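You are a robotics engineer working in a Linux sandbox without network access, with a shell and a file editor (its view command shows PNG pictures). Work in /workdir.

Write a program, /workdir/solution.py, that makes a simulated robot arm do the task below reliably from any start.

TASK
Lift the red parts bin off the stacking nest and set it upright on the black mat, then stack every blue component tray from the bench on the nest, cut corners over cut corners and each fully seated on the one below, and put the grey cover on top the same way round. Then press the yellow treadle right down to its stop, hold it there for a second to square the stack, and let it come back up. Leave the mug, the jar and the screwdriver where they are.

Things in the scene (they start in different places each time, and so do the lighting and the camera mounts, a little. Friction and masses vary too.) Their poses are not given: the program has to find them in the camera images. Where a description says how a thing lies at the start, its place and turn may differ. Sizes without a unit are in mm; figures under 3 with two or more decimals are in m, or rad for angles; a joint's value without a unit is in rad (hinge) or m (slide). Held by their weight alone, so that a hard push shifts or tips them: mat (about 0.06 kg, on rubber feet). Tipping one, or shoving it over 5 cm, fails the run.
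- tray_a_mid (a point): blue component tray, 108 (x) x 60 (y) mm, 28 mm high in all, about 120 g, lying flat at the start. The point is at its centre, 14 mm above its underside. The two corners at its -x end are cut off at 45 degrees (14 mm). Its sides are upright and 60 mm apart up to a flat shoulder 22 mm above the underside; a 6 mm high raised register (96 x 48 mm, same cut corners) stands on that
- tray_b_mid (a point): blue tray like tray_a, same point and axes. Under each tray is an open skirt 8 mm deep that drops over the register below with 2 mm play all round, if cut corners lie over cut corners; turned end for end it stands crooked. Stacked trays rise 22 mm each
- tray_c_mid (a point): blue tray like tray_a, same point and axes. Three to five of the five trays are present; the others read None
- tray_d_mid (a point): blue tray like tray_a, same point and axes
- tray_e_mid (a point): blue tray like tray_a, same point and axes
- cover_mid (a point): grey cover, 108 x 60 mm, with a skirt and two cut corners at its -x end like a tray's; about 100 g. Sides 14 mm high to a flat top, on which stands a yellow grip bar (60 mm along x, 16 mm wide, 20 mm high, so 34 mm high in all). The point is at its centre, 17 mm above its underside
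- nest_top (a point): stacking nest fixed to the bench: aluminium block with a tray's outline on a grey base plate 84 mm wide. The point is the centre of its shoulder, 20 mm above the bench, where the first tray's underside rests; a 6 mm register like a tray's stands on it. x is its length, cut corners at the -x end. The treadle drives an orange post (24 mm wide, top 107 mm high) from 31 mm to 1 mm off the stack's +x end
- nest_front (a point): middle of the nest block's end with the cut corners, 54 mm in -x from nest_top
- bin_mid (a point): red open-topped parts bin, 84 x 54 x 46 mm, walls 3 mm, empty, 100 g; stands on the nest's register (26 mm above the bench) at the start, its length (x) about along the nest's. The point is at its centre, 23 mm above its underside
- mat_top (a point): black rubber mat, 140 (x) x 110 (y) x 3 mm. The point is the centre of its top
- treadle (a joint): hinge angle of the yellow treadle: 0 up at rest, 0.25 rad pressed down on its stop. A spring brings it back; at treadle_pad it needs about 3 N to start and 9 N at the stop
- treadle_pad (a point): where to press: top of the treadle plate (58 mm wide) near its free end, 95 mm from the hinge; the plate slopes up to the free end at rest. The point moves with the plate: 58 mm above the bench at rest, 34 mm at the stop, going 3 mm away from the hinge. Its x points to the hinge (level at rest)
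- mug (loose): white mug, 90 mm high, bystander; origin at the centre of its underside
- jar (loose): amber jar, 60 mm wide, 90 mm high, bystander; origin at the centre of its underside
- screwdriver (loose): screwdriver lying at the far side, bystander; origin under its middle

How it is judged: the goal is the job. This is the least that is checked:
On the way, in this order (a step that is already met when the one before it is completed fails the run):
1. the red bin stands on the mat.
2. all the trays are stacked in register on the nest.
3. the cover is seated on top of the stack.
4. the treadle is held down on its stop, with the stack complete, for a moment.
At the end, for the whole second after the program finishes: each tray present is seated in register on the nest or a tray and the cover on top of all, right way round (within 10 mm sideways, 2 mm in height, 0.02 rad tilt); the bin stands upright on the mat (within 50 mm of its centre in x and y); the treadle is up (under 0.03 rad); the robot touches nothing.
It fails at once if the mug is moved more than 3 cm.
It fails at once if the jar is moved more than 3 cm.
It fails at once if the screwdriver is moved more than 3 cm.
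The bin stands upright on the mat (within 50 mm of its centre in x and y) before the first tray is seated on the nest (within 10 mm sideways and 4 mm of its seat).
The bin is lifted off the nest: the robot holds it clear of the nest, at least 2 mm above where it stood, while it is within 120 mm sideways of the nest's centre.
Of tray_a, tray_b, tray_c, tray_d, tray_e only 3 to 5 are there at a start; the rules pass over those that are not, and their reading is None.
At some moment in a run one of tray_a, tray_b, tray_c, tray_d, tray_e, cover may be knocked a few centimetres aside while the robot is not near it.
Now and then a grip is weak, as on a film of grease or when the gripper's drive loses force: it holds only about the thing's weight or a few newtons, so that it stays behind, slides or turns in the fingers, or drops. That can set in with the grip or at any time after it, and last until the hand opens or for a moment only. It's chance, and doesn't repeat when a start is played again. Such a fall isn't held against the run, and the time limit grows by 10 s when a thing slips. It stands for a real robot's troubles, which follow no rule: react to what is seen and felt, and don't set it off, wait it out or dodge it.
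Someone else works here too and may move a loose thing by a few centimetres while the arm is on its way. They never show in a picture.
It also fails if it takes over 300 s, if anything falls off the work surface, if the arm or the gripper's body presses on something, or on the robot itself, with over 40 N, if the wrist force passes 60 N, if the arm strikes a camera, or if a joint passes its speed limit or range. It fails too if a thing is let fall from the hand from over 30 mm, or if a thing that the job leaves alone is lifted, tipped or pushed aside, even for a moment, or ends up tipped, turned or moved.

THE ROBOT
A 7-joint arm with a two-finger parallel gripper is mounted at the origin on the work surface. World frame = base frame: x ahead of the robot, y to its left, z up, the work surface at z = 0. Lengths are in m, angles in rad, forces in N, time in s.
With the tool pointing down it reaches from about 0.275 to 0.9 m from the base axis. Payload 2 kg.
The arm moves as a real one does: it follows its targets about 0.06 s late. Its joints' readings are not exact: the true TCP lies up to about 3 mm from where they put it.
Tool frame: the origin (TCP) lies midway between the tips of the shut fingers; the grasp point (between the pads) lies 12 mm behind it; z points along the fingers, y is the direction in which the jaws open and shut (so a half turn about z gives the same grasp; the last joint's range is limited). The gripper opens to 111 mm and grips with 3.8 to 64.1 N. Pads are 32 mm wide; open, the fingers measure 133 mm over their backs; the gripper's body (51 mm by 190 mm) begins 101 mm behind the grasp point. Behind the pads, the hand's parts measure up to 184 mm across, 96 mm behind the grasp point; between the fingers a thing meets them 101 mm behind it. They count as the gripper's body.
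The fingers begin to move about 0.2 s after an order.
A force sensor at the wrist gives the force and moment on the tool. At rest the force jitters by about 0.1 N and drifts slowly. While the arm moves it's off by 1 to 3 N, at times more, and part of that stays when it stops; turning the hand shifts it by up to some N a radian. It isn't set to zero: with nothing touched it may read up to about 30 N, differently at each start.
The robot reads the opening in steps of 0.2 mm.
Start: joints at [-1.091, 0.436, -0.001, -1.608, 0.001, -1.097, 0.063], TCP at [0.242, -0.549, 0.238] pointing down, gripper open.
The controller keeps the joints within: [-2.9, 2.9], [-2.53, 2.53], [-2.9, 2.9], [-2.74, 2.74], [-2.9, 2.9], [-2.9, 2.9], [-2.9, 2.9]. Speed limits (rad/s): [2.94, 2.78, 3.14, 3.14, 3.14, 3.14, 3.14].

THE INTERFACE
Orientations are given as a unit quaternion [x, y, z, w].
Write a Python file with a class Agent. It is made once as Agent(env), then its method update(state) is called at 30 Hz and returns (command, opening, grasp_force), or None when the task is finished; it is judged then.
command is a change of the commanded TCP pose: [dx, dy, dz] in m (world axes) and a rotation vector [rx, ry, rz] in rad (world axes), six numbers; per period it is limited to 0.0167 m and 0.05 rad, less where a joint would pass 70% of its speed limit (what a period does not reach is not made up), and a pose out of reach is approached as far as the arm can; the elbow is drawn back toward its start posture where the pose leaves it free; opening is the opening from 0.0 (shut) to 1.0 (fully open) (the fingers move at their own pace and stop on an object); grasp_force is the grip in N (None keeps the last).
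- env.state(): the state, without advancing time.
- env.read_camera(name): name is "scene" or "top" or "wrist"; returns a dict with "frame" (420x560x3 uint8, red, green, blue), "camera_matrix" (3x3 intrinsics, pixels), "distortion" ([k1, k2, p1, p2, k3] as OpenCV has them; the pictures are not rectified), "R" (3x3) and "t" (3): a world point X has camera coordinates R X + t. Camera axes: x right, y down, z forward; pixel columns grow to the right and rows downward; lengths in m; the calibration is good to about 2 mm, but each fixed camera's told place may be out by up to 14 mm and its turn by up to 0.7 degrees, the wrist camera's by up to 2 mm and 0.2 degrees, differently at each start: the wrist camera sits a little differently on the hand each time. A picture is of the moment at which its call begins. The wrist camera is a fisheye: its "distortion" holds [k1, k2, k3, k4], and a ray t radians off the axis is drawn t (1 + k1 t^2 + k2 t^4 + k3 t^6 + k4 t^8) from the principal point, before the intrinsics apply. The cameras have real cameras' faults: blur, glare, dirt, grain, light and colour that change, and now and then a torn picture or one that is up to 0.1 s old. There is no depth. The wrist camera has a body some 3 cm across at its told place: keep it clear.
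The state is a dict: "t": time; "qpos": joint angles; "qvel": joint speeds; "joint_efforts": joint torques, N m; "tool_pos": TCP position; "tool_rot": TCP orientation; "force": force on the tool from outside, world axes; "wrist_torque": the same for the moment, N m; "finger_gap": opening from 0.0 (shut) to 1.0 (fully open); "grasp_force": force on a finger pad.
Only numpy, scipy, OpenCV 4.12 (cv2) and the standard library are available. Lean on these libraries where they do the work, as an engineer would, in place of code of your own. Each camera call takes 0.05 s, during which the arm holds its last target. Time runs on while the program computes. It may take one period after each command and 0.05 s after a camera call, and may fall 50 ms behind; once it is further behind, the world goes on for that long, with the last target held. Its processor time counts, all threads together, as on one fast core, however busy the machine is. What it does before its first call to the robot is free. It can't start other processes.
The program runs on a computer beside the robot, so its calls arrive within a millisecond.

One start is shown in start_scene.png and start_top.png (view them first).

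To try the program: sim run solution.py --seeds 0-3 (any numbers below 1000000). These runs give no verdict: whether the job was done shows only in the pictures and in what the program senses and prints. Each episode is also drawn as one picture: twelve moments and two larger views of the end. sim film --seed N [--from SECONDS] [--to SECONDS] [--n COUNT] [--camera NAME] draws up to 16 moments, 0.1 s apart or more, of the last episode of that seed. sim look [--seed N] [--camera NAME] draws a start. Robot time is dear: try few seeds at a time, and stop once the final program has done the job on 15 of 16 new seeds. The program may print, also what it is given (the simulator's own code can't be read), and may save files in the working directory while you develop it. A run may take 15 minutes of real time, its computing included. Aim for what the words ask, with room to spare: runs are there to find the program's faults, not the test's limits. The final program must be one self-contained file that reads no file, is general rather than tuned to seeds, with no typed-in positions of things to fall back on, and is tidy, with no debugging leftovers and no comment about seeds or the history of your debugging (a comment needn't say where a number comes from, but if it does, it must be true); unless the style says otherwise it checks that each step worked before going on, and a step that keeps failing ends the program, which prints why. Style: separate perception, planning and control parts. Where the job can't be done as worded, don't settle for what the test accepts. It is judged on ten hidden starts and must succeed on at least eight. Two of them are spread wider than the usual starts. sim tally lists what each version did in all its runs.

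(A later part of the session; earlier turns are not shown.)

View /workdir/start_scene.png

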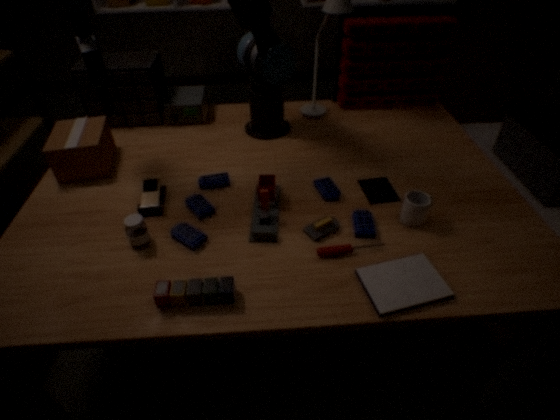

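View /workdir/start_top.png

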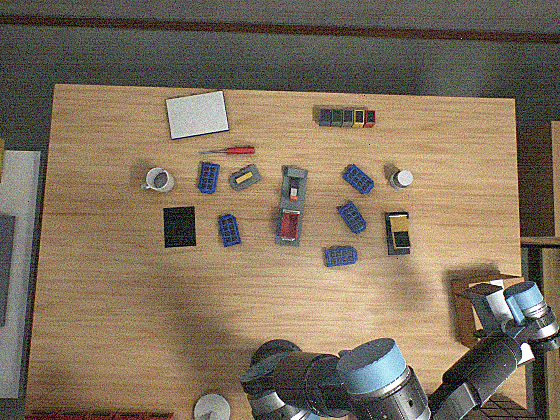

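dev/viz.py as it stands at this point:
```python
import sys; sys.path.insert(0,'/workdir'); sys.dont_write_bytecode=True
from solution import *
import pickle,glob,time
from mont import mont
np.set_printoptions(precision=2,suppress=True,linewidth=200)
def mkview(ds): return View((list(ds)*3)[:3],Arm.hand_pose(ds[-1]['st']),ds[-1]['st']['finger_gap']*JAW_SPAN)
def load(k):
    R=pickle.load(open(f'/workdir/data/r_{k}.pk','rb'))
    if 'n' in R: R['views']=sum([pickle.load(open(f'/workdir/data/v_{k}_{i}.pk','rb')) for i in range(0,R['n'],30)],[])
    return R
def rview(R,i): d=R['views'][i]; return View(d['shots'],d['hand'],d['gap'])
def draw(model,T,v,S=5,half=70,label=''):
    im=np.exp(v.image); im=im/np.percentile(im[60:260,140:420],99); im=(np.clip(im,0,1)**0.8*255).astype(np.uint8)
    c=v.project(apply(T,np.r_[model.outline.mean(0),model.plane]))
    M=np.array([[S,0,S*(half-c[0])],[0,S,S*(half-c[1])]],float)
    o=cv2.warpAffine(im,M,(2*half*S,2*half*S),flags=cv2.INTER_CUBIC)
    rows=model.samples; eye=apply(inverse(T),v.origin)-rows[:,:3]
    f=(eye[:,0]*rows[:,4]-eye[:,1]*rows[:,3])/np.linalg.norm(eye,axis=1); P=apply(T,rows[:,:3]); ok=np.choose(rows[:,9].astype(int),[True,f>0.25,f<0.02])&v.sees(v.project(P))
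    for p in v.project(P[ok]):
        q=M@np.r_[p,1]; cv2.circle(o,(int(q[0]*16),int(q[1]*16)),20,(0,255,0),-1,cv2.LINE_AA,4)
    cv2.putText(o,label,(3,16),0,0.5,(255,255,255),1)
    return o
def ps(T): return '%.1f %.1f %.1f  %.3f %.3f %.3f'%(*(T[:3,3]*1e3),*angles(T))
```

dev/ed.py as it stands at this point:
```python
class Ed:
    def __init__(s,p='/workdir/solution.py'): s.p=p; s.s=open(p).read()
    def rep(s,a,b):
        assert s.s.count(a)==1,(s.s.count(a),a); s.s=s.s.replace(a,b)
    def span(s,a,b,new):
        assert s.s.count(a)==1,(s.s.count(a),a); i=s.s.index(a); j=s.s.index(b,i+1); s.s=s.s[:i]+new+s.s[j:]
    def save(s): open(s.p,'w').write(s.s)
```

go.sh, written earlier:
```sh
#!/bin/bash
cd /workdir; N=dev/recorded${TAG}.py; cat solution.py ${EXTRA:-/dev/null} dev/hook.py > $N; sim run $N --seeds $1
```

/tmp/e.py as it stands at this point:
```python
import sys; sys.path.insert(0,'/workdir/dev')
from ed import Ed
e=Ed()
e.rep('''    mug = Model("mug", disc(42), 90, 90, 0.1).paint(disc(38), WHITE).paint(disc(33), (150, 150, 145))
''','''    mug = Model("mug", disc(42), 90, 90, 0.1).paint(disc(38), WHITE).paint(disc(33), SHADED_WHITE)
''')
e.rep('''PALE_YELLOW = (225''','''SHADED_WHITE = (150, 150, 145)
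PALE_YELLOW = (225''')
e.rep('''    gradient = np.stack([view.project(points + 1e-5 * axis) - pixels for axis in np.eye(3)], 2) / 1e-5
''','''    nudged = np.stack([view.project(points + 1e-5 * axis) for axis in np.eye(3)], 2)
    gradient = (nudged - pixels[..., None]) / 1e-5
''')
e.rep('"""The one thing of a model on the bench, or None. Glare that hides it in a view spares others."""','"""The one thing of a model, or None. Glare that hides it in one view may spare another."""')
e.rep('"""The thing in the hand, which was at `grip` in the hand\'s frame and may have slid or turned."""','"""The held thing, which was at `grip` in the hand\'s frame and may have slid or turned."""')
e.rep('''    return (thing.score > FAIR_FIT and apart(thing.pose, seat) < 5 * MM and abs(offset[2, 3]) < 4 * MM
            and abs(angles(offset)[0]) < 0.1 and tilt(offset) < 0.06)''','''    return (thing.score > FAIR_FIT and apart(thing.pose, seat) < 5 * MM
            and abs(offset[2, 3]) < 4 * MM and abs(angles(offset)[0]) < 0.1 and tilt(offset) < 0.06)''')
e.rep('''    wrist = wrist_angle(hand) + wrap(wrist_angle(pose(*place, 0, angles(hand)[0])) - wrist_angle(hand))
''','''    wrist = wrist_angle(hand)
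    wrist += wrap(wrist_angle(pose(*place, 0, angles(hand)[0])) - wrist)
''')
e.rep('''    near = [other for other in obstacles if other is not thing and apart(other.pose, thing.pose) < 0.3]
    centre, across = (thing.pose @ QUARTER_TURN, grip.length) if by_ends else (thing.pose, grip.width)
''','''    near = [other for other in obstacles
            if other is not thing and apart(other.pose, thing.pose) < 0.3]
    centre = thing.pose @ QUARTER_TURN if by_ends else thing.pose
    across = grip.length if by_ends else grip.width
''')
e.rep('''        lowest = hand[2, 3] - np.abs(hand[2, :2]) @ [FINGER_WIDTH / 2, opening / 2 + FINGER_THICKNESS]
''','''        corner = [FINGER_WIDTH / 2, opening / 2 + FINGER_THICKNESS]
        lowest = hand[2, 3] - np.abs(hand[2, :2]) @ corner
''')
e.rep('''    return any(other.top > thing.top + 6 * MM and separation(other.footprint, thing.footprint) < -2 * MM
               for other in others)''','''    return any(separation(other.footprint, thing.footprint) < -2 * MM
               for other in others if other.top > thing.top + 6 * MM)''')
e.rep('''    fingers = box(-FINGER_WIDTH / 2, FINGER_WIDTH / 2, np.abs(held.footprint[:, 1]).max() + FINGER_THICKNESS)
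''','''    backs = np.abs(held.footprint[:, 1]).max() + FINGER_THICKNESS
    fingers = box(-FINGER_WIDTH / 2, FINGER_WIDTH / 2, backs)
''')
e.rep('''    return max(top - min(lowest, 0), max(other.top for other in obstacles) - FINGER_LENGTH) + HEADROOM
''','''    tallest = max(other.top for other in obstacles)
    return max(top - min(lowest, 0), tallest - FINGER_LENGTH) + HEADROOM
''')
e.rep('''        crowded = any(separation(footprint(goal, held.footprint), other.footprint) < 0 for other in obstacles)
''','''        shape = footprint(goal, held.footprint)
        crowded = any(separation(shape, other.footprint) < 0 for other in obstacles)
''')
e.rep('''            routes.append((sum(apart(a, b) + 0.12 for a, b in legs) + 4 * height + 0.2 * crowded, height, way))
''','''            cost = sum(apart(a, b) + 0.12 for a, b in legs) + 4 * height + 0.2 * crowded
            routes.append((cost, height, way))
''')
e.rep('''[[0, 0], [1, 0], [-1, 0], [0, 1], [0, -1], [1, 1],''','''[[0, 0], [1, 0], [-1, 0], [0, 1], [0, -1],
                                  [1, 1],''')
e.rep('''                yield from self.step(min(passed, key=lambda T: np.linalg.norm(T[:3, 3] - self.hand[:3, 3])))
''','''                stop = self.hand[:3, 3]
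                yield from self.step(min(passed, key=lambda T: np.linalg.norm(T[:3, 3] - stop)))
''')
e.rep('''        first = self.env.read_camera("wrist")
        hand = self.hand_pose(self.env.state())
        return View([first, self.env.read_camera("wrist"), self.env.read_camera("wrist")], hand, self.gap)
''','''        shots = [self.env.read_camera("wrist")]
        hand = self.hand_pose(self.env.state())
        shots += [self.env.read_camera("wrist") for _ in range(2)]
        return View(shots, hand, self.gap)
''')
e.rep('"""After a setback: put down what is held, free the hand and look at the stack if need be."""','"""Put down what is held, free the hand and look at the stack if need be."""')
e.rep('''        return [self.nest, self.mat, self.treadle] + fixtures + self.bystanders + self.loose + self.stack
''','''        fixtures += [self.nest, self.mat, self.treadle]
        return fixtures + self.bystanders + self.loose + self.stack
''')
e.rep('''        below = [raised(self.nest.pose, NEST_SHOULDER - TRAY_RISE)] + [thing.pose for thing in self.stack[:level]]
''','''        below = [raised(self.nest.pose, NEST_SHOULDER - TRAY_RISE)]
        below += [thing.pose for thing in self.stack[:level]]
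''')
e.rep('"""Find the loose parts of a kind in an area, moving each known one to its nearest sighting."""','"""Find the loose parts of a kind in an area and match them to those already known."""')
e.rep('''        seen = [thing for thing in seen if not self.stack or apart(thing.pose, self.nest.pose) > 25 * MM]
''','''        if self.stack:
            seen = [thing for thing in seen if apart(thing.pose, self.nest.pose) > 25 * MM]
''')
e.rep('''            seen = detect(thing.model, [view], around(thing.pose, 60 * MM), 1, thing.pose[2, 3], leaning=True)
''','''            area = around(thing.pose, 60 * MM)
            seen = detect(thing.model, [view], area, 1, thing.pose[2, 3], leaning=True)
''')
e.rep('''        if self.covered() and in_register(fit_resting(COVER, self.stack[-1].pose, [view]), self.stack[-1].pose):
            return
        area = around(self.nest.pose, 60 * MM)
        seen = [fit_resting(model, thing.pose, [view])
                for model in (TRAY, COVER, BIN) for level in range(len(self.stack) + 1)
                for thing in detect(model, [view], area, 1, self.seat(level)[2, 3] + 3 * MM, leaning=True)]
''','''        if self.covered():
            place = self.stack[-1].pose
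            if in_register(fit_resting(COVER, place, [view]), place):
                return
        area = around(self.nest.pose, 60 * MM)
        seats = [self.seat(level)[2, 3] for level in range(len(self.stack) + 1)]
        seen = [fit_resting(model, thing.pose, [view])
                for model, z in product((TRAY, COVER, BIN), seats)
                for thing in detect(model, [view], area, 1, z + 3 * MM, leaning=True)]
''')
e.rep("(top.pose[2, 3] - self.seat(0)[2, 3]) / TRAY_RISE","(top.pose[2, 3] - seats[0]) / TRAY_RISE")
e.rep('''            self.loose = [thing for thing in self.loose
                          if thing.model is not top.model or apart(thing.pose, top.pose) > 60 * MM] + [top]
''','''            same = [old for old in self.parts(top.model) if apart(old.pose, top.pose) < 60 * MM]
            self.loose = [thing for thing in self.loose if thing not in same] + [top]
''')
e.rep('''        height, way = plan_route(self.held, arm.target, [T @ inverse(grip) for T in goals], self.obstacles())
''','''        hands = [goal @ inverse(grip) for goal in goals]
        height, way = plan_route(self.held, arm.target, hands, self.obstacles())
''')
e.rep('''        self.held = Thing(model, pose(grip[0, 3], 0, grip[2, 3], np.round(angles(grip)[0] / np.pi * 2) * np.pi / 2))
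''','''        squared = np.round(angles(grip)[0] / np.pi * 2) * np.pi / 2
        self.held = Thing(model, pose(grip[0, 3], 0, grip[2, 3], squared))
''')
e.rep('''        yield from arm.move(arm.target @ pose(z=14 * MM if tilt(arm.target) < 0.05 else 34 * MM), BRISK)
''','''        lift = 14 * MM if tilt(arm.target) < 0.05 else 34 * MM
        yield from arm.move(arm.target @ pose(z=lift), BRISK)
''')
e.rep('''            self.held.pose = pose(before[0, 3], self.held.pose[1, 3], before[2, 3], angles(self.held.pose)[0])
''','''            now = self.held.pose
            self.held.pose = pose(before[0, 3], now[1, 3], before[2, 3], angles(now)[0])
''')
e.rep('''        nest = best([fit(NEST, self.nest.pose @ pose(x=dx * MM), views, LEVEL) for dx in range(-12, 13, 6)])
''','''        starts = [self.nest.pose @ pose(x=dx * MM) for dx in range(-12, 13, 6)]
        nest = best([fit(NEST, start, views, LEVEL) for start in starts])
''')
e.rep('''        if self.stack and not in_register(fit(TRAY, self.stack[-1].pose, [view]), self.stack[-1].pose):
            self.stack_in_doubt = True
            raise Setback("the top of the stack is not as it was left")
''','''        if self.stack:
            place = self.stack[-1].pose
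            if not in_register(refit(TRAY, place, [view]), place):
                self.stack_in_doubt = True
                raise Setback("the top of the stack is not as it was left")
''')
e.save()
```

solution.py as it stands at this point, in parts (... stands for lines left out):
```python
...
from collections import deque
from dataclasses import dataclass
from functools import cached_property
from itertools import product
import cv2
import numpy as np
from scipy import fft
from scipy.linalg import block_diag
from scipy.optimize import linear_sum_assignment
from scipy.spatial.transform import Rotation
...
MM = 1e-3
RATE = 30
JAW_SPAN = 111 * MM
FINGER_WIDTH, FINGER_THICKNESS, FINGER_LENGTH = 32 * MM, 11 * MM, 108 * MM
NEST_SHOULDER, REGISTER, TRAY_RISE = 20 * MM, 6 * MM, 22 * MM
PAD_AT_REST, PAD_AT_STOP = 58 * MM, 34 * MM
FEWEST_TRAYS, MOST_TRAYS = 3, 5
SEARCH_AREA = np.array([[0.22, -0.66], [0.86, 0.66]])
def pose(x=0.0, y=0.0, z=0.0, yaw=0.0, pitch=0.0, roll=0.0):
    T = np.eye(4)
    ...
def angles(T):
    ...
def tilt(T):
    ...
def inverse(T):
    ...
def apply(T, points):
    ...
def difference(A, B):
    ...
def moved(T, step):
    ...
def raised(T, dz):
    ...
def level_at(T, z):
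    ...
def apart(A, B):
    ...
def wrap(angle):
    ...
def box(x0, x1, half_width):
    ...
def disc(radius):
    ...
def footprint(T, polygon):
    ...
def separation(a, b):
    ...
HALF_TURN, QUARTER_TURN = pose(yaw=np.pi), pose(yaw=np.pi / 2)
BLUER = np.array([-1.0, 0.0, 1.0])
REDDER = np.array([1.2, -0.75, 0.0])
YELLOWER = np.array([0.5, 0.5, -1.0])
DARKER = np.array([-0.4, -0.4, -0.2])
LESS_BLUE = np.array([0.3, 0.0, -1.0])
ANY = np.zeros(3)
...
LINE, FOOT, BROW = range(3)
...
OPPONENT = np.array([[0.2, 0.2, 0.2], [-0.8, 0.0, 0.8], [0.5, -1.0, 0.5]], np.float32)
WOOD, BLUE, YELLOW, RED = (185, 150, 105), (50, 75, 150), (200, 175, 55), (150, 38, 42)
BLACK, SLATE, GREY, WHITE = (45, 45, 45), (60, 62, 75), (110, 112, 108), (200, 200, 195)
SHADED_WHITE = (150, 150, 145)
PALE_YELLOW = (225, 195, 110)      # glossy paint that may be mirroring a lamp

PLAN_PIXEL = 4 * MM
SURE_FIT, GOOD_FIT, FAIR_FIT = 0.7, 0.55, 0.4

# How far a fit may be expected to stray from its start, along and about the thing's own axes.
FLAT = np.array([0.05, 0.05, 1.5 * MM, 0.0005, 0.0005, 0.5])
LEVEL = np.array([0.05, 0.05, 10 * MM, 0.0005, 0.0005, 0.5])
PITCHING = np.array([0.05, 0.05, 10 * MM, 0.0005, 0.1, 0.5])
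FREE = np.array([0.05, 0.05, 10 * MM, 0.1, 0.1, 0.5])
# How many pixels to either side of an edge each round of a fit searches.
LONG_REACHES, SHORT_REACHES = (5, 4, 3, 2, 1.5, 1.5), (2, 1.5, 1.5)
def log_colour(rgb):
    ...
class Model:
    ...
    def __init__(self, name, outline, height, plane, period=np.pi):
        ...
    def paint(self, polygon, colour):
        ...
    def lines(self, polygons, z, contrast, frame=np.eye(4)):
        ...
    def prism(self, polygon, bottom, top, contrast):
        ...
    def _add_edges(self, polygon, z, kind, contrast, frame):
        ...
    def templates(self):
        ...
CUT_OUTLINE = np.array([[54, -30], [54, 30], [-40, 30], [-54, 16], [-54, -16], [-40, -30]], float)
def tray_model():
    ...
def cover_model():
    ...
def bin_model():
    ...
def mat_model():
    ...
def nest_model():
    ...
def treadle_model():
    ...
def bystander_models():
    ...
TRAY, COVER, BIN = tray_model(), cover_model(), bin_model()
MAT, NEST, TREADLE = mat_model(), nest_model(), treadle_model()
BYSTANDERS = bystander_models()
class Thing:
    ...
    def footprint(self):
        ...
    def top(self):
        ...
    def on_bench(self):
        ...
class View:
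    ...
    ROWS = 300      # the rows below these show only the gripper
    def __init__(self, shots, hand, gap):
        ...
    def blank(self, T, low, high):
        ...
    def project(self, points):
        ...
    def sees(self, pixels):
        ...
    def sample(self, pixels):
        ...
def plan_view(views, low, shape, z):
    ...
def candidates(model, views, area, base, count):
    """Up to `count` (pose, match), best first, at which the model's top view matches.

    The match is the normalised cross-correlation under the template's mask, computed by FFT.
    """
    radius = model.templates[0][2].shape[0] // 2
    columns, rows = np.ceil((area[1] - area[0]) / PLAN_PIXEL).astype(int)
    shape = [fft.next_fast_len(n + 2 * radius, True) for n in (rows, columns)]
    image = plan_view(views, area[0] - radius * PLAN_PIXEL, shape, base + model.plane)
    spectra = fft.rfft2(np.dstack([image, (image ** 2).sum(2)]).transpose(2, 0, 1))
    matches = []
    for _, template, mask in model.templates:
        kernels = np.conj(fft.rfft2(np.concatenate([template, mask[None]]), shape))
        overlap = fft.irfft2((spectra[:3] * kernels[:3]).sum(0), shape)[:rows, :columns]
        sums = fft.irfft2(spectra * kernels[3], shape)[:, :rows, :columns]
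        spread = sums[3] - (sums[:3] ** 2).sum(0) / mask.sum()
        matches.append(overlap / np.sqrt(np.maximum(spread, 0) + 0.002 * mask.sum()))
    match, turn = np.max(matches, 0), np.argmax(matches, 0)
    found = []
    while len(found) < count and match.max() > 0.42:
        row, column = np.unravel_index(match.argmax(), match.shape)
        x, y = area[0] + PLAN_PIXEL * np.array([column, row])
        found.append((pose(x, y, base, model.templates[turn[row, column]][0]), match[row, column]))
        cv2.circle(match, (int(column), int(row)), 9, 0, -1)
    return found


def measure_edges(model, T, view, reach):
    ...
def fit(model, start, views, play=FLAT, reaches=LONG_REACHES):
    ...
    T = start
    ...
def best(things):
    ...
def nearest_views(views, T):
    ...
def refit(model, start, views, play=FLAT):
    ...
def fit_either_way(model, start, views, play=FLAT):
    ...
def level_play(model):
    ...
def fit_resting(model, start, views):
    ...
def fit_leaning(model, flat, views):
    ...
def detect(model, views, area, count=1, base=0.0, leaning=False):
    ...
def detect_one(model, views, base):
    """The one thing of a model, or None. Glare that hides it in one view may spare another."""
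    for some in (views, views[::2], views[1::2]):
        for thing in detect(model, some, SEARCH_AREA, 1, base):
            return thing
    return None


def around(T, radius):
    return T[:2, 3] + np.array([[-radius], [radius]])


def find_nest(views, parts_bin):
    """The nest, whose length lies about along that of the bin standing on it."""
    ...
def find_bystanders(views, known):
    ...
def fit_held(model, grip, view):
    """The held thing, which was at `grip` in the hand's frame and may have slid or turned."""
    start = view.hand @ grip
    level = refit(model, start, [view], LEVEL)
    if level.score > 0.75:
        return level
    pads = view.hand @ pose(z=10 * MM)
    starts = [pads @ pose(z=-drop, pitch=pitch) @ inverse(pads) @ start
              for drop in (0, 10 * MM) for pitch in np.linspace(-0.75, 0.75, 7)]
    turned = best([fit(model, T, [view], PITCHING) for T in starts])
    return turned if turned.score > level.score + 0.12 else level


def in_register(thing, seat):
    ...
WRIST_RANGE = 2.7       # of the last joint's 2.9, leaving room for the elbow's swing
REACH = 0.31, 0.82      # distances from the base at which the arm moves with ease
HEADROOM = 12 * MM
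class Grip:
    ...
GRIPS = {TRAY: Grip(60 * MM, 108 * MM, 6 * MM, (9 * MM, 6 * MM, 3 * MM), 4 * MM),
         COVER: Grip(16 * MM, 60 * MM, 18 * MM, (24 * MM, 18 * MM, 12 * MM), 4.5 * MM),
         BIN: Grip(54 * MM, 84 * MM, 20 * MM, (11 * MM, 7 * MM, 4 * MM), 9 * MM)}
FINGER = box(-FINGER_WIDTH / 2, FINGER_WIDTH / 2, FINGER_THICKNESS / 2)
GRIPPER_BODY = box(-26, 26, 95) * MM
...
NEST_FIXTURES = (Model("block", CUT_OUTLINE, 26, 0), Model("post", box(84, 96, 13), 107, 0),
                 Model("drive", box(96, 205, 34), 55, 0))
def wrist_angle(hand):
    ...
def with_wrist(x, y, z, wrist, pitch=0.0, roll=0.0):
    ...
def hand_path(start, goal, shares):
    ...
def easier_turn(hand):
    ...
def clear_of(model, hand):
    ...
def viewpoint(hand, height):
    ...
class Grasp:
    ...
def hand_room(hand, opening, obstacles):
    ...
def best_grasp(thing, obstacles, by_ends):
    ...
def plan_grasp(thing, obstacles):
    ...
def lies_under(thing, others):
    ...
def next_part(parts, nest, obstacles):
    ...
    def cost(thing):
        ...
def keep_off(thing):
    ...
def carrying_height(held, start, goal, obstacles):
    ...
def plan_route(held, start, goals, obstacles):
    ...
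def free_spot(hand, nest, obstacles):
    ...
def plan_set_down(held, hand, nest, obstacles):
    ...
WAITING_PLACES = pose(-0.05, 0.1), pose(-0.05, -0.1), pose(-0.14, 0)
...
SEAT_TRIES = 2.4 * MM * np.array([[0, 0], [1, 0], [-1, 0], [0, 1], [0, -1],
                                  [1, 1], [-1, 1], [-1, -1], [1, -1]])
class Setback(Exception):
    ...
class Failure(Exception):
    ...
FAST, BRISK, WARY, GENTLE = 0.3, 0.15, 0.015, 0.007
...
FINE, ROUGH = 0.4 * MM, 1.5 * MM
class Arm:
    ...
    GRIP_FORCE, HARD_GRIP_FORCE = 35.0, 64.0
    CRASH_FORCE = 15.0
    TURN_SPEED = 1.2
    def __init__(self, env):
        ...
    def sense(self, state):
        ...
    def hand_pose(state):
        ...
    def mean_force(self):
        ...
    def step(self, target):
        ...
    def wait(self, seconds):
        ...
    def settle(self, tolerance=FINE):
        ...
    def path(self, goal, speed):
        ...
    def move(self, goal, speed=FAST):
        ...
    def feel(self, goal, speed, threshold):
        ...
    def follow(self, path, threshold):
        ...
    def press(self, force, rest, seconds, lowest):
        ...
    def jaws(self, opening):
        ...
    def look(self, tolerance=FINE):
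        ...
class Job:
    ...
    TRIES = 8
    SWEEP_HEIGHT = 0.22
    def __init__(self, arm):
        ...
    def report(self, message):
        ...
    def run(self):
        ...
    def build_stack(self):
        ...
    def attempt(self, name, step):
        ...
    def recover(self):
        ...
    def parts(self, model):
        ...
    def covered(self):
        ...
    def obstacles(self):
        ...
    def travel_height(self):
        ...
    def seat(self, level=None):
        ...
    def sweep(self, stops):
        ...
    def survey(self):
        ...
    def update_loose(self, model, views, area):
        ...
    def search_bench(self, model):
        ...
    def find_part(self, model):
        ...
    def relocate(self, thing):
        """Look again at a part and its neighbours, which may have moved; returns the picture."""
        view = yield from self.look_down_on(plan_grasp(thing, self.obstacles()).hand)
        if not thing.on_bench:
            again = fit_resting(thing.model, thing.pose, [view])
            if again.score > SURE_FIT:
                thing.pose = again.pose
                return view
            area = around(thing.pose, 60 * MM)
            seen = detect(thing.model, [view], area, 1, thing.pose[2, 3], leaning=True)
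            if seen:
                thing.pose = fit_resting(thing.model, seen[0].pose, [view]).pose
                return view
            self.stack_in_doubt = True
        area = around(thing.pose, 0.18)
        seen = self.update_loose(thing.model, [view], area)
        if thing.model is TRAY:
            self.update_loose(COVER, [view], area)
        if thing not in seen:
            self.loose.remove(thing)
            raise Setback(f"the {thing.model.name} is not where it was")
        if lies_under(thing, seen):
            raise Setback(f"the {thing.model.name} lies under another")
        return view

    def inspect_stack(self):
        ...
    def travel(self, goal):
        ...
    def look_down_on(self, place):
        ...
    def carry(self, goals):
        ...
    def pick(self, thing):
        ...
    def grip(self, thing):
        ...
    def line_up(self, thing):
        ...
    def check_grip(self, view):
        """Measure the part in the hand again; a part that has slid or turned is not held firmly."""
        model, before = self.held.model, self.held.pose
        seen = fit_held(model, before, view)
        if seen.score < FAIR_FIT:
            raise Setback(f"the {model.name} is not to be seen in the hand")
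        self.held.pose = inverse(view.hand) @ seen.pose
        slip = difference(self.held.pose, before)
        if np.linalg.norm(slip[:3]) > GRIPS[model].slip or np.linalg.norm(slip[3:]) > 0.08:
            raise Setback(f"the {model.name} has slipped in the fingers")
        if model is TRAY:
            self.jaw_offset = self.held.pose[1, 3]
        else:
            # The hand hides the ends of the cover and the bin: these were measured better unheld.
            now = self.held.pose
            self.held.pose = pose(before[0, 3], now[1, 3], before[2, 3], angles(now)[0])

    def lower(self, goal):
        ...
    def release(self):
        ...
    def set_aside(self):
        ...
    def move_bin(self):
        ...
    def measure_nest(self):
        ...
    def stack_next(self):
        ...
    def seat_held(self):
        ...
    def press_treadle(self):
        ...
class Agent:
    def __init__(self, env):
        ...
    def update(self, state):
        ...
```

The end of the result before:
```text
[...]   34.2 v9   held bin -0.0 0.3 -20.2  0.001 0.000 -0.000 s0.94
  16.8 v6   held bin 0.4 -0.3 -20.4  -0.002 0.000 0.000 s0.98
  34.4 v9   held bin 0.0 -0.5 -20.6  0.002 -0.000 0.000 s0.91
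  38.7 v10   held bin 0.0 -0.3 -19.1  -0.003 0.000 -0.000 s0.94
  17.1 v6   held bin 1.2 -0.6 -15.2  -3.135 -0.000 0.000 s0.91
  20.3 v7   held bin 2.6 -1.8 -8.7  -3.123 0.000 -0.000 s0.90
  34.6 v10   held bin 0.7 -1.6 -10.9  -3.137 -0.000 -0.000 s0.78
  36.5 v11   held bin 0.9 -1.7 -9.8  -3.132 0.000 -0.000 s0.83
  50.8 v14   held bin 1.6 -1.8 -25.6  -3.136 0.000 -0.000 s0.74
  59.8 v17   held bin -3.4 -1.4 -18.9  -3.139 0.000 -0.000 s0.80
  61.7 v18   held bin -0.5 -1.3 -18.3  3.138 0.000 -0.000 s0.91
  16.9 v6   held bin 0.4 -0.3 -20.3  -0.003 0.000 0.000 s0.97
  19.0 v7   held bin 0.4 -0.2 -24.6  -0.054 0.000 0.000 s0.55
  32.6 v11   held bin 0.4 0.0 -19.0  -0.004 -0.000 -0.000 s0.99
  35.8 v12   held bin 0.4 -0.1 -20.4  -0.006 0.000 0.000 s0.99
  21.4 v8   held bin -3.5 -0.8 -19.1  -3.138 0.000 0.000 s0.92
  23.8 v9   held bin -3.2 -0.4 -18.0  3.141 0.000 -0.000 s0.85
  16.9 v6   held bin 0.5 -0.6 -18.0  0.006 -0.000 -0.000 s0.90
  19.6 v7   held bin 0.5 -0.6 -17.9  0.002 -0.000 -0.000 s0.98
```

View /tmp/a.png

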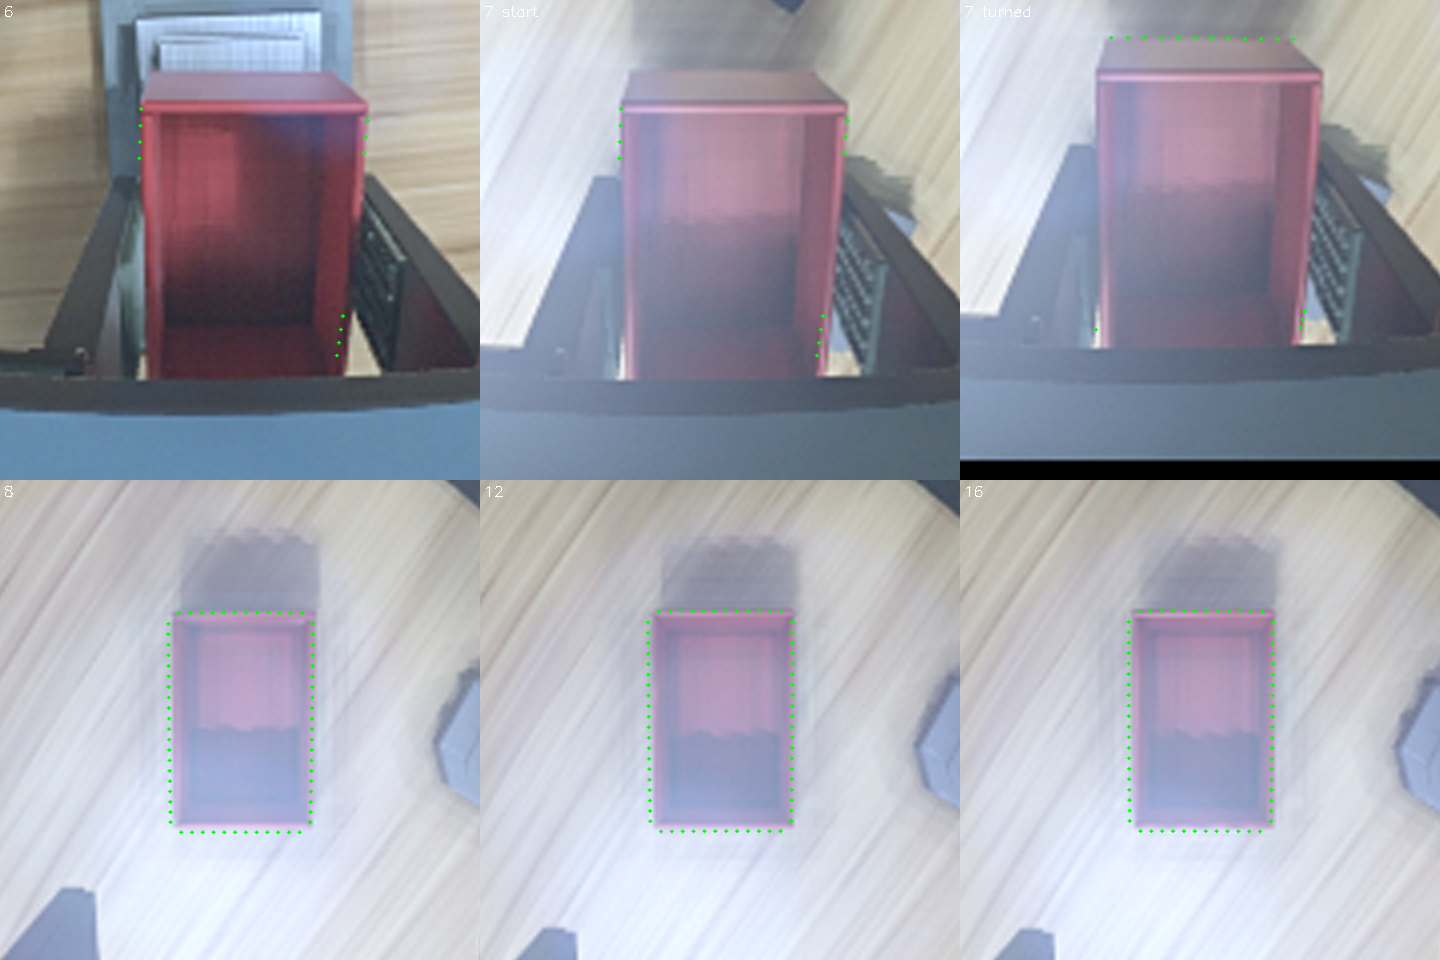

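```bash
cd /workdir/dev && cat > t17.py <<'E'
from viz import *
import re,os
def bm(kind):
    w=box(-42,42,27); m=Model("bin",w,46,30).prism(w,0,46,REDDER)
    if 'o' in kind: m.lines([w],46,ANY)
    if 'i' in kind: m.lines([box(-39,39,24)],46,ANY)
    if 'd' in kind: m.lines([box(-39,39,24)],46,DARKER*1.0)
    return m
M={k:bm(k) for k in ('-','o','i','d','od')}
ims=[]
for k in (108117,125292,110412,45093,28939,24374,23192,125488,54887):
    R=load(k); p=f'../data/r_{k}.txt'; p=p if os.path.exists(p) else f'../data/old/r_{k}.txt'
    for l in open(p):
        m=re.search(r'v(\d+)\s+held bin',l)
        if not m: continue
        i=int(m[1]); v=rview(R,i); out=''
        for n,mod in M.items():
            r=[]
            for z in (-20,-27):
                f=refit(mod,v.hand@pose(0,0,z*MM),[v],LEVEL); g=inverse(v.hand)@f.pose; r.append('%5.1f %5.1f s%.2f'%(g[0,3]*1e3,g[2,3]*1e3,f.score))
            out+=' |%s '%n+' / '.join(r)
        print('%6d %2d'%(k,i),out); ims.append(draw(M['od'],v.hand@pose(0,0,-.02),v,S=2,half=60,label=f'{k} {i}'))
while len(ims)%7: ims.append(ims[0]*0)
cv2.imwrite('/tmp/a.png',np.vstack([np.hstack(ims[i:i+7]) for i in range(0,len(ims),7)])[...,::-1])
E
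python3 t17.py
```

View /tmp/a.png

```text
108117  6  |-   0.1 -19.6 s0.78 /   0.1 -19.9 s0.78 |o   0.1 -20.1 s0.83 /   0.0 -20.3 s0.81 |i  -0.4 -22.7 s0.54 /  -0.6 -23.3 s0.56 |d  -0.5 -23.3 s0.53 /   0.8 -17.0 s0.52 |od  -0.2 -19.8 s0.61 /  -0.4 -22.5 s0.62
108117  7  |-   0.0 -21.1 s0.70 /   0.0 -21.4 s0.67 |o  -1.5 -19.2 s0.75 /  -0.0 -20.4 s0.77 |i   1.5 -18.5 s0.65 /   1.3 -18.9 s0.63 |d  -0.4 -18.2 s0.63 /  -0.5 -18.5 s0.63 |od  -0.9 -18.5 s0.67 /  -0.9 -18.6 s0.67
125292  6  |-  -0.0 -20.4 s0.85 /   0.0 -21.0 s0.92 |o  -0.0 -19.9 s0.89 /  -0.1 -20.1 s0.89 |i   2.9 -19.9 s0.79 /   2.8 -20.1 s0.79 |d   2.0 -26.2 s0.69 /   2.0 -26.2 s0.67 |od   0.0 -19.4 s0.76 /  -0.0 -19.7 s0.75
125292  7  |-   0.0 -20.3 s0.91 /   0.0 -20.6 s0.90 |o  -2.8 -20.6 s0.90 /  -2.9 -20.8 s0.90 |i   0.3 -18.5 s0.81 /   0.2 -18.7 s0.81 |d   0.3 -18.2 s0.71 /   0.0 -20.9 s0.71 |od   0.1 -20.2 s0.77 /  -0.0 -20.7 s0.76
110412  6  |-  -0.0 -23.2 s0.90 /  -0.0 -23.6 s0.91 |o  -4.5 -22.5 s0.94 /  -4.5 -22.9 s0.94 |i  -1.0 -18.8 s0.51 /  -0.6 -17.0 s0.48 |d  -2.1 -28.9 s0.45 /  -2.2 -29.2 s0.45 |od  -1.2 -24.1 s0.68 /  -1.3 -24.9 s0.66
110412  7  |-   0.0 -16.7 s0.89 /   0.0 -17.0 s0.88 |o   0.7 -16.4 s0.88 /  -2.6 -16.3 s0.86 |i   0.5 -15.5 s0.76 /   0.5 -15.7 s0.76 |d   0.6 -15.0 s0.70 /   0.5 -15.1 s0.70 |od   0.8 -15.0 s0.77 /   0.8 -15.1 s0.77
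 45093  6  |-  -0.0 -20.4 s0.98 /  -0.0 -20.7 s0.97 |o  -0.2 -20.7 s0.95 /  -0.3 -20.9 s0.95 |i   0.0 -18.8 s0.86 /  -0.0 -19.0 s0.86 |d   0.0 -18.5 s0.73 /  -0.0 -18.7 s0.74 |od  -0.0 -19.4 s0.81 /  -2.8 -19.6 s0.68
 45093  9  |-   0.0 -20.5 s0.91 /   0.0 -20.9 s0.91 |o  -2.5 -21.0 s0.88 /  -2.6 -21.2 s0.88 |i   0.7 -19.2 s0.72 /  -0.0 -24.6 s0.61 |d  -0.1 -25.0 s0.60 /  -0.2 -25.6 s0.59 |od   0.2 -22.3 s0.69 /   0.2 -22.7 s0.69
 45093 10  |-  -0.0 -19.0 s0.94 /  -0.0 -19.4 s0.94 |o   0.6 -18.8 s0.91 /  -2.5 -18.6 s0.90 |i   0.6 -17.7 s0.85 /   0.5 -18.0 s0.85 |d   0.7 -16.9 s0.75 /   0.6 -17.3 s0.79 |od   0.7 -17.5 s0.81 /   0.7 -17.7 s0.81
 28939  8  |-   0.0 -20.3 s0.90 /   0.0 -20.6 s0.97 |o  -2.4 -20.1 s0.95 /  -2.5 -20.2 s0.95 |i   0.6 -18.9 s0.79 /   0.5 -19.1 s0.79 |d   0.6 -18.8 s0.80 /   0.5 -18.9 s0.80 |od   0.4 -19.0 s0.69 /   0.4 -19.1 s0.70
 28939  9  |-  -0.0 -20.2 s0.94 /   0.0 -20.5 s0.93 |o   0.2 -19.8 s0.72 /   0.6 -24.2 s0.60 |i   0.6 -17.8 s0.74 /   0.5 -18.1 s0.74 |d  -0.2 -23.0 s0.63 /  -0.4 -23.8 s0.62 |od   0.6 -20.4 s0.58 /  -0.0 -24.1 s0.55
 24374  6  |-  -0.0 -19.4 s0.90 /  -0.0 -19.7 s0.90 |o  -0.0 -18.5 s0.83 /  -3.3 -18.3 s0.75 |i  -0.2 -17.8 s0.81 /  -0.3 -18.0 s0.81 |d  -0.0 -17.0 s0.66 /  -0.2 -17.6 s0.67 |od   0.0 -17.5 s0.72 /   0.0 -17.6 s0.72
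 24374  7  |-  -0.0 -19.0 s0.88 /  -0.0 -19.4 s0.87 |o  -2.9 -18.4 s0.81 /  -2.9 -18.5 s0.85 |i   0.2 -17.4 s0.78 /   0.1 -17.6 s0.78 |d   0.1 -18.6 s0.74 /   0.0 -19.0 s0.73 |od   0.1 -18.2 s0.70 /  -2.7 -17.8 s0.63
 23192  6  |-   0.0 -17.5 s0.90 /  -0.0 -18.5 s0.91 |o  -3.3 -19.7 s0.82 /  -3.4 -20.0 s0.81 |i   0.1 -16.1 s0.75 /  -1.1 -22.6 s0.67 |d  -0.9 -22.8 s0.65 /  -1.1 -23.1 s0.65 |od  -0.5 -21.9 s0.59 /  -0.5 -22.1 s0.59
 23192  7  |-  -0.0 -18.0 s0.96 /  -0.0 -18.3 s0.95 |o   0.3 -17.6 s0.93 /  -2.9 -17.6 s0.86 |i   0.2 -16.1 s0.76 /   0.2 -16.2 s0.74 |d   0.2 -16.8 s0.80 /   0.1 -17.1 s0.81 |od   0.3 -16.9 s0.83 /  -2.7 -17.0 s0.69
125488  6  |-   0.0 -15.8 s0.82 /   0.0  -9.3 s0.75 |o   1.1 -15.5 s0.83 /   1.0 -15.7 s0.83 |i   2.1 -14.2 s0.75 /   1.6 -27.8 s0.59 |d   4.8 -12.8 s0.63 /   2.1 -29.0 s0.30 |od   1.6 -11.7 s0.57 /   1.6 -11.5 s0.55
125488  7  |-  -0.0  -9.1 s0.57 /  -0.0  -9.1 s0.61 |o   2.7  -8.5 s0.82 /   2.7  -8.6 s0.81 |i   5.8  -7.2 s0.78 /  -0.1 -38.0 s0.47 |d   5.5  -9.9 s0.72 /  -0.3 -37.4 s0.42 |od   3.0 -14.3 s0.57 /   2.9 -14.7 s0.54
125488 10  |-  -0.0 -18.5 s0.69 /  -0.0 -18.8 s0.65 |o  -1.0 -18.3 s0.75 /   2.2 -19.2 s0.76 |i   3.7 -10.0 s0.68 /   3.7 -10.2 s0.68 |d   3.5 -12.2 s0.69 /   3.4 -12.5 s0.71 |od   3.3 -13.4 s0.70 /   3.3 -13.5 s0.70
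125488 11  |-  -0.0 -18.2 s0.66 /  -0.0 -10.1 s0.67 |o   0.9  -9.7 s0.75 /   2.3 -18.4 s0.74 |i   3.5 -12.2 s0.65 /   3.5 -12.3 s0.67 |d   3.4 -12.7 s0.68 /   3.4 -12.8 s0.66 |od   0.4 -14.5 s0.59 /   3.2 -13.5 s0.72
125488 14  |-  -0.0 -22.0 s0.76 /  -0.0 -23.3 s0.83 |o   1.6 -24.4 s0.77 /   1.5 -24.6 s0.77 |i   4.7 -21.1 s0.68 /   4.6 -21.5 s0.70 |d   4.7 -25.5 s0.59 /   4.7 -25.8 s0.59 |od   3.6 -27.5 s0.59 /   3.6 -27.5 s0.61
125488 17  |-  -0.0 -17.5 s0.85 /  -0.0 -17.9 s0.84 |o  -0.5 -18.4 s0.80 /   6.3 -19.2 s0.74 |i  -0.2 -16.3 s0.72 /  -0.3 -16.7 s0.71 |d   0.0 -15.7 s0.62 /  -0.4 -20.7 s0.61 |od   0.0 -15.7 s0.65 /  -0.9 -21.5 s0.63
125488 18  |-  -0.0 -17.7 s0.83 /  -0.0 -18.0 s0.83 |o  -0.4 -17.9 s0.83 /  -0.4 -18.1 s0.85 |i   0.1 -16.1 s0.75 /  -0.5 -21.0 s0.60 |d   0.2 -15.4 s0.68 /  -0.4 -21.0 s0.60 |od   0.1 -15.3 s0.70 /  -1.0 -21.8 s0.68
 54887  8  |-  -0.0 -19.4 s0.94 /  -0.0 -19.7 s0.94 |o  -3.6 -18.8 s0.83 /  -3.6 -19.2 s0.84 |i  -0.5 -17.6 s0.83 /   0.1 -25.3 s0.63 |d  -0.5 -17.7 s0.84 /  -0.5 -17.9 s0.84 |od  -1.0 -18.4 s0.79 /  -1.0 -18.5 s0.79
 54887  9  |-  -0.0 -18.7 s0.94 /  -0.0 -18.9 s0.95 |o  -3.2 -18.0 s0.85 /  -3.3 -18.2 s0.85 |i   0.0 -16.2 s0.75 /  -0.4 -18.2 s0.79 |d  -0.0 -16.6 s0.73 /  -0.2 -17.2 s0.76 |od  -0.1 -16.9 s0.77 /  -0.1 -17.0 s0.76
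```

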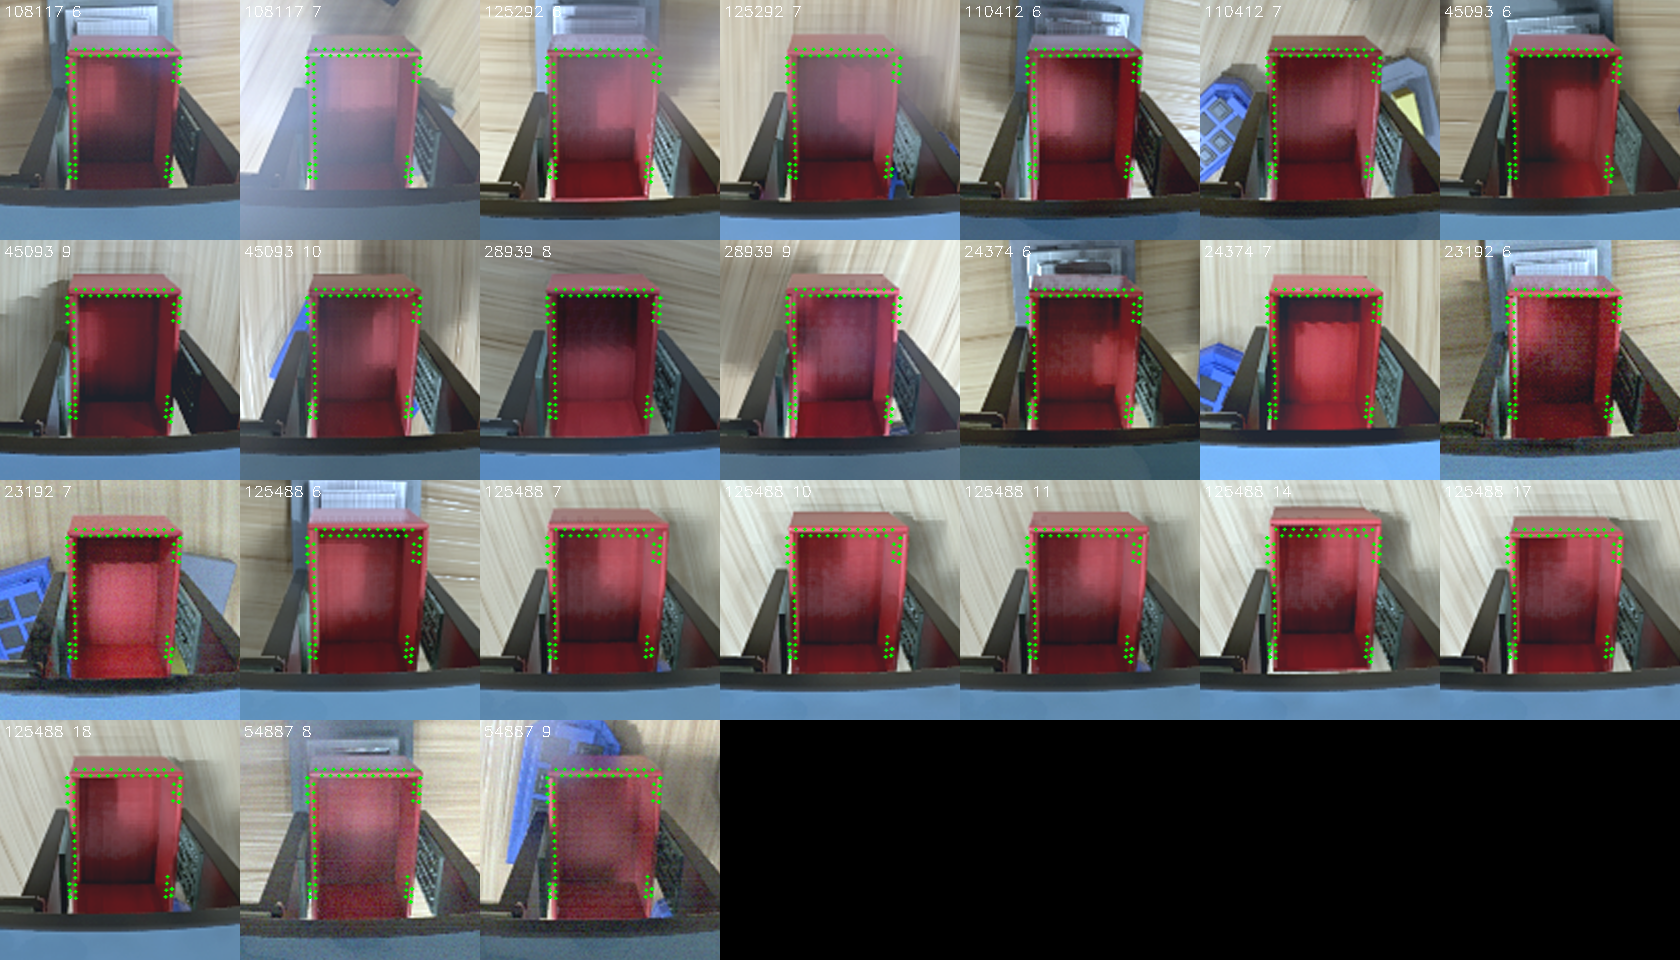

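```bash
cd /workdir/dev && cat > /tmp/e.py <<'E'
import sys; sys.path.insert(0,'/workdir/dev')
from ed import Ed
e=Ed()
e.rep('''    if level.score > 0.75:
        return level
''','''    if level.score > 0.75 or model is BIN:      # the bin's weight hangs below the pads
        return level
''')
e.rep('''        slip = difference(self.held.pose, before)
''','''        slip = difference(self.held.pose, before)
        slip[2] = min(slip[2], 0)       # nothing slides upward
''')
e.rep("match.max() > 0.42:","match.max() > LEAST_MATCH:")
e.rep('''SURE_FIT, GOOD_FIT, FAIR_FIT = 0.7, 0.55, 0.4
''','''LEAST_MATCH = 0.3
SURE_FIT, GOOD_FIT, FAIR_FIT = 0.7, 0.55, 0.4
''')
e.rep('''        if thing not in seen:
            self.loose.remove(thing)
            raise Setback(f"the {thing.model.name} is not where it was")
''','''        if thing not in seen:
            # Glare can wash out the colours that the search needs and still spare the edges.
            again = fit_either_way(thing.model, thing.pose, [view])
            if again.score < SURE_FIT:
                self.loose.remove(thing)
                raise Setback(f"the {thing.model.name} is not where it was")
            thing.pose = again.pose
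''')
e.save()
E
python3 /tmp/e.py
cat > t18.py <<'E'
from viz import *
import solution, os
for k in (108117,125292,110412,45093,28939,24374,23192,125488,54887):
    R=load(k); t0=time.time()
    for i,d in enumerate(R['views']):
        if i<4 or d['hand'][2,3]<.125 or d['hand'][2,3]>.21 or d['gap']<.09: continue
        v=rview(R,i); c=apply(d['hand'],np.array([.07,.015,0]))[:2]; area=c+np.array([[-.18],[.18]])
        for m,n in ((TRAY,5),(COVER,1),(BIN,1)):
            r=[]
            for th in (.42,.3):
                solution.LEAST_MATCH=th; t=time.process_time(); r.append(detect(m,[v],area,n,leaning=True)); r.append(time.process_time()-t)
            new=[x for x in r[2] if all(apart(x.pose,y.pose)>.005 for y in r[0])]
            if new or r[3]>0.35: print(k,i,m.name,[(ps(x.pose),round(x.score,2)) for x in new],'%.2f %.2f'%(r[1],r[3]))
    vs=[rview(R,i) for i in range(4)]
    for th in (.42,.3):
        solution.LEAST_MATCH=th; t=time.process_time(); print(k,th,[round(x.score,2) for x in detect(TRAY,vs,SEARCH_AREA,5)],'%.2f'%(time.process_time()-t))
E
python3 t18.py
```

```text
108117 8 tray [] 0.41 0.54
108117 0.42 [0.93, 0.89, 0.82] 1.11
108117 0.3 [0.93, 0.89, 0.82] 1.36
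125292 48 tray [] 0.22 0.36
125292 0.42 [0.97, 0.95, 0.91] 1.19
125292 0.3 [0.97, 0.95, 0.91] 1.60
110412 11 cover [('611.0 322.7 1.4  -0.839 0.000 -0.000', 0.7)] 0.04 0.19
110412 11 bin [('450.9 440.3 0.0  -0.072 -0.000 -0.000', 0.69)] 0.05 0.09
110412 0.42 [0.95, 0.94, 0.89, 0.82, 0.73] 0.92
110412 0.3 [0.95, 0.94, 0.89, 0.82, 0.73] 0.92
45093 4 tray [] 0.23 0.39
45093 4 cover [('403.2 237.9 -0.3  -1.774 -0.000 0.000', 0.96)] 0.07 0.19
45093 32 tray [] 0.17 0.36
45093 32 cover [('403.3 237.9 -0.5  -1.772 -0.000 -0.000', 0.94)] 0.07 0.13
45093 37 tray [] 0.11 0.39
45093 0.42 [0.91, 0.88, 0.87] 0.93
45093 0.3 [0.91, 0.88, 0.87] 1.50
28939 4 tray [('651.1 130.7 1.2  -2.597 0.000 0.000', 0.97)] 0.31 0.56
28939 6 cover [('508.7 -202.9 0.8  -1.554 -0.000 -0.000', 0.98)] 0.06 0.13
28939 13 tray [] 0.31 0.42
28939 15 tray [('646.7 254.0 0.2  1.005 -0.000 -0.000', 0.98)] 0.11 0.35
28939 20 tray [] 0.25 0.46
28939 33 tray [] 0.19 0.40
28939 35 tray [] 0.27 0.40
28939 0.42 [0.95, 0.83, 0.79] 1.33
28939 0.3 [0.95, 0.83, 0.79] 1.54
24374 4 tray [] 0.21 0.36
24374 11 tray [] 0.29 0.46
24374 19 tray [] 0.53 0.72
24374 24 tray [] 0.19 0.43
24374 43 tray [] 0.05 0.37
24374 0.42 [0.94, 0.91, 0.9, 0.9, 0.85] 0.94
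24374 0.3 [0.94, 0.91, 0.9, 0.9, 0.85] 1.02
23192 4 tray [] 0.20 0.40
23192 16 tray [] 0.30 0.42
23192 34 tray [] 0.39 0.50
23192 0.42 [0.96, 0.94, 0.89, 0.85] 1.32
23192 0.3 [0.96, 0.94, 0.89, 0.85] 1.44
125488 8 tray [] 0.22 0.56
125488 12 tray [] 0.30 0.51
125488 15 tray [('441.0 -153.5 0.8  -0.158 -0.000 0.000', 0.96)] 0.32 0.61
125488 22 tray [] 0.23 0.37
125488 32 tray [] 0.41 0.46
125488 54 tray [] 0.06 0.38
125488 0.42 [0.93, 0.88, 0.84, 0.84] 1.16
125488 0.3 [0.93, 0.88, 0.84, 0.84] 1.58
54887 22 bin [] 0.27 0.39
54887 27 tray [] 0.21 0.42
54887 39 tray [] 0.06 0.36
54887 39 cover [] 0.30 0.42
54887 39 bin [] 0.22 0.36
54887 40 cover [('578.7 -400.4 0.1  -1.614 0.000 -0.000', 0.56)] 0.08 0.13
54887 42 tray [] 0.07 0.37
54887 42 bin [] 0.25 0.40
54887 0.42 [0.96, 0.96, 0.83] 1.24
54887 0.3 [0.96, 0.96, 0.83] 1.64
```

```bash
cd /workdir/dev && cat > /tmp/e.py <<'E'
import sys; sys.path.insert(0,'/workdir/dev')
from ed import Ed
e=Ed()
e.rep('''        if self.stack:
            seen = [thing for thing in seen if apart(thing.pose, self.nest.pose) > 25 * MM]
''','''        unlike = [other for other in [self.treadle] + self.loose if other.model is not model]
        seen = [thing for thing in seen if not mistaken_for(thing, unlike)]
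        if self.stack:
            seen = [thing for thing in seen if apart(thing.pose, self.nest.pose) > 25 * MM]
''')
e.rep('''def around(T, radius):''','''def mistaken_for(thing, others):
    """Whether a sighting is a doubtful one in a place that one of the others fills."""
    return thing.score < SURE_FIT and any(
        separation(thing.footprint, other.footprint) < -30 * MM for other in others)


def around(T, radius):''')
e.rep("mistaken_for(thing, others):","is_mistaken(thing, others):")
e.rep("not mistaken_for(","not is_mistaken(")
e.save()
E
python3 /tmp/e.py; cd ..; dev/go.sh 102-105 > /tmp/n.log 2>&1; cat /tmp/n.log
```

```text
seed 102: ran (298.58 s, 6.17 s of it while the program computed)
  peaks (forces smoothed over 0.04 s; joint_speed as a share of its limit): {'wrist_N': 20.61, 'joint_speed': 0.32}; upsets: ['mat was moved 26 mm at 6.3 s', 'tray_e knocked at 11.6 s']
  printed:
       7.0 s  found 3 trays
      31.0 s  the bin stands on the mat
      55.8 s  tray seated at level 1
      74.7 s  tray seated at level 2
      95.8 s  tray seated at level 3
     122.1 s  cover seated at level 4
     136.2 s  treadle held on its stop with 18 N
     138.5 s  the stack has been disturbed
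     145.5 s  could not stack the next part: the cover has slipped in the fingers
     172.1 s  cover seated at level 4
     186.1 s  treadle held on its stop with 18 N
     188.5 s  the stack has been disturbed
     195.7 s  could not stack the next part: the cover has slipped in the fingers
     222.2 s  cover seated at level 4
     236.2 s  treadle held on its stop with 18 N
     238.6 s  the stack has been disturbed
     245.8 s  could not stack the next part: the cover has slipped in the fingers
     272.3 s  cover seated at level 4
     286.3 s  treadle held on its stop with 18 N
     288.6 s  the stack has been disturbed
     295.9 s  could not stack the next part: the cover has slipped in the fingers
    record 108117
seed 103: ran (173.02 s, 3.25 s of it while the program computed)
  peaks (forces smoothed over 0.04 s; joint_speed as a share of its limit): {'wrist_N': 18.61, 'joint_speed': 0.33}; upsets: ['mat was moved 18 mm at 2.3 s', 'tray_d knocked at 25.0 s']
  printed:
       7.0 s  found 5 trays
      30.0 s  the bin stands on the mat
      56.7 s  tray seated at level 1
      75.5 s  tray seated at level 2
      96.7 s  tray seated at level 3
     115.7 s  tray seated at level 4
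     134.6 s  tray seated at level 5
     154.3 s  cover seated at level 6
     168.9 s  treadle held on its stop with 18 N
     171.3 s  done
    record 24928
seed 104: ran (181.02 s, 3.47 s of it while the program computed)
  peaks (forces smoothed over 0.04 s; joint_speed as a share of its limit): {'wrist_N': 18.47, 'joint_speed': 0.35}; upsets: ['tray_a knocked at 31.0 s']
  printed:
       7.0 s  found 4 trays
      30.2 s  the bin stands on the mat
      73.9 s  tray seated at level 1
      95.6 s  tray seated at level 2
     115.5 s  tray seated at level 3
     137.0 s  tray seated at level 4
     162.3 s  cover seated at level 5
     176.9 s  treadle held on its stop with 18 N
     179.4 s  done
    record 20787
seed 105: ran (207.23 s, 3.8 s of it while the program computed)
  peaks (forces smoothed over 0.04 s; joint_speed as a share of its limit): {'wrist_N': 21.25, 'joint_speed': 0.35}; upsets: ['mat was moved 29 mm at 20.3 s', 'tray_c knocked at 31.3 s']
  printed:
       7.0 s  found 5 trays
      29.0 s  the bin stands on the mat
      54.8 s  tray seated at level 1
      74.4 s  tray seated at level 2
     113.1 s  tray seated at level 3
     132.4 s  tray seated at level 4
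     167.6 s  tray seated at level 5
     188.9 s  cover seated at level 6
     203.4 s  treadle held on its stop with 18 N
     205.6 s  done
    record 44837
seed 102 drawn, picture: /workdir/pics/film_29_102.png
seed 103 drawn, picture: /workdir/pics/film_29_103.png
seed 104 drawn, picture: /workdir/pics/film_29_104.png
seed 105 drawn, picture: /workdir/pics/film_29_105.png
4 run
```

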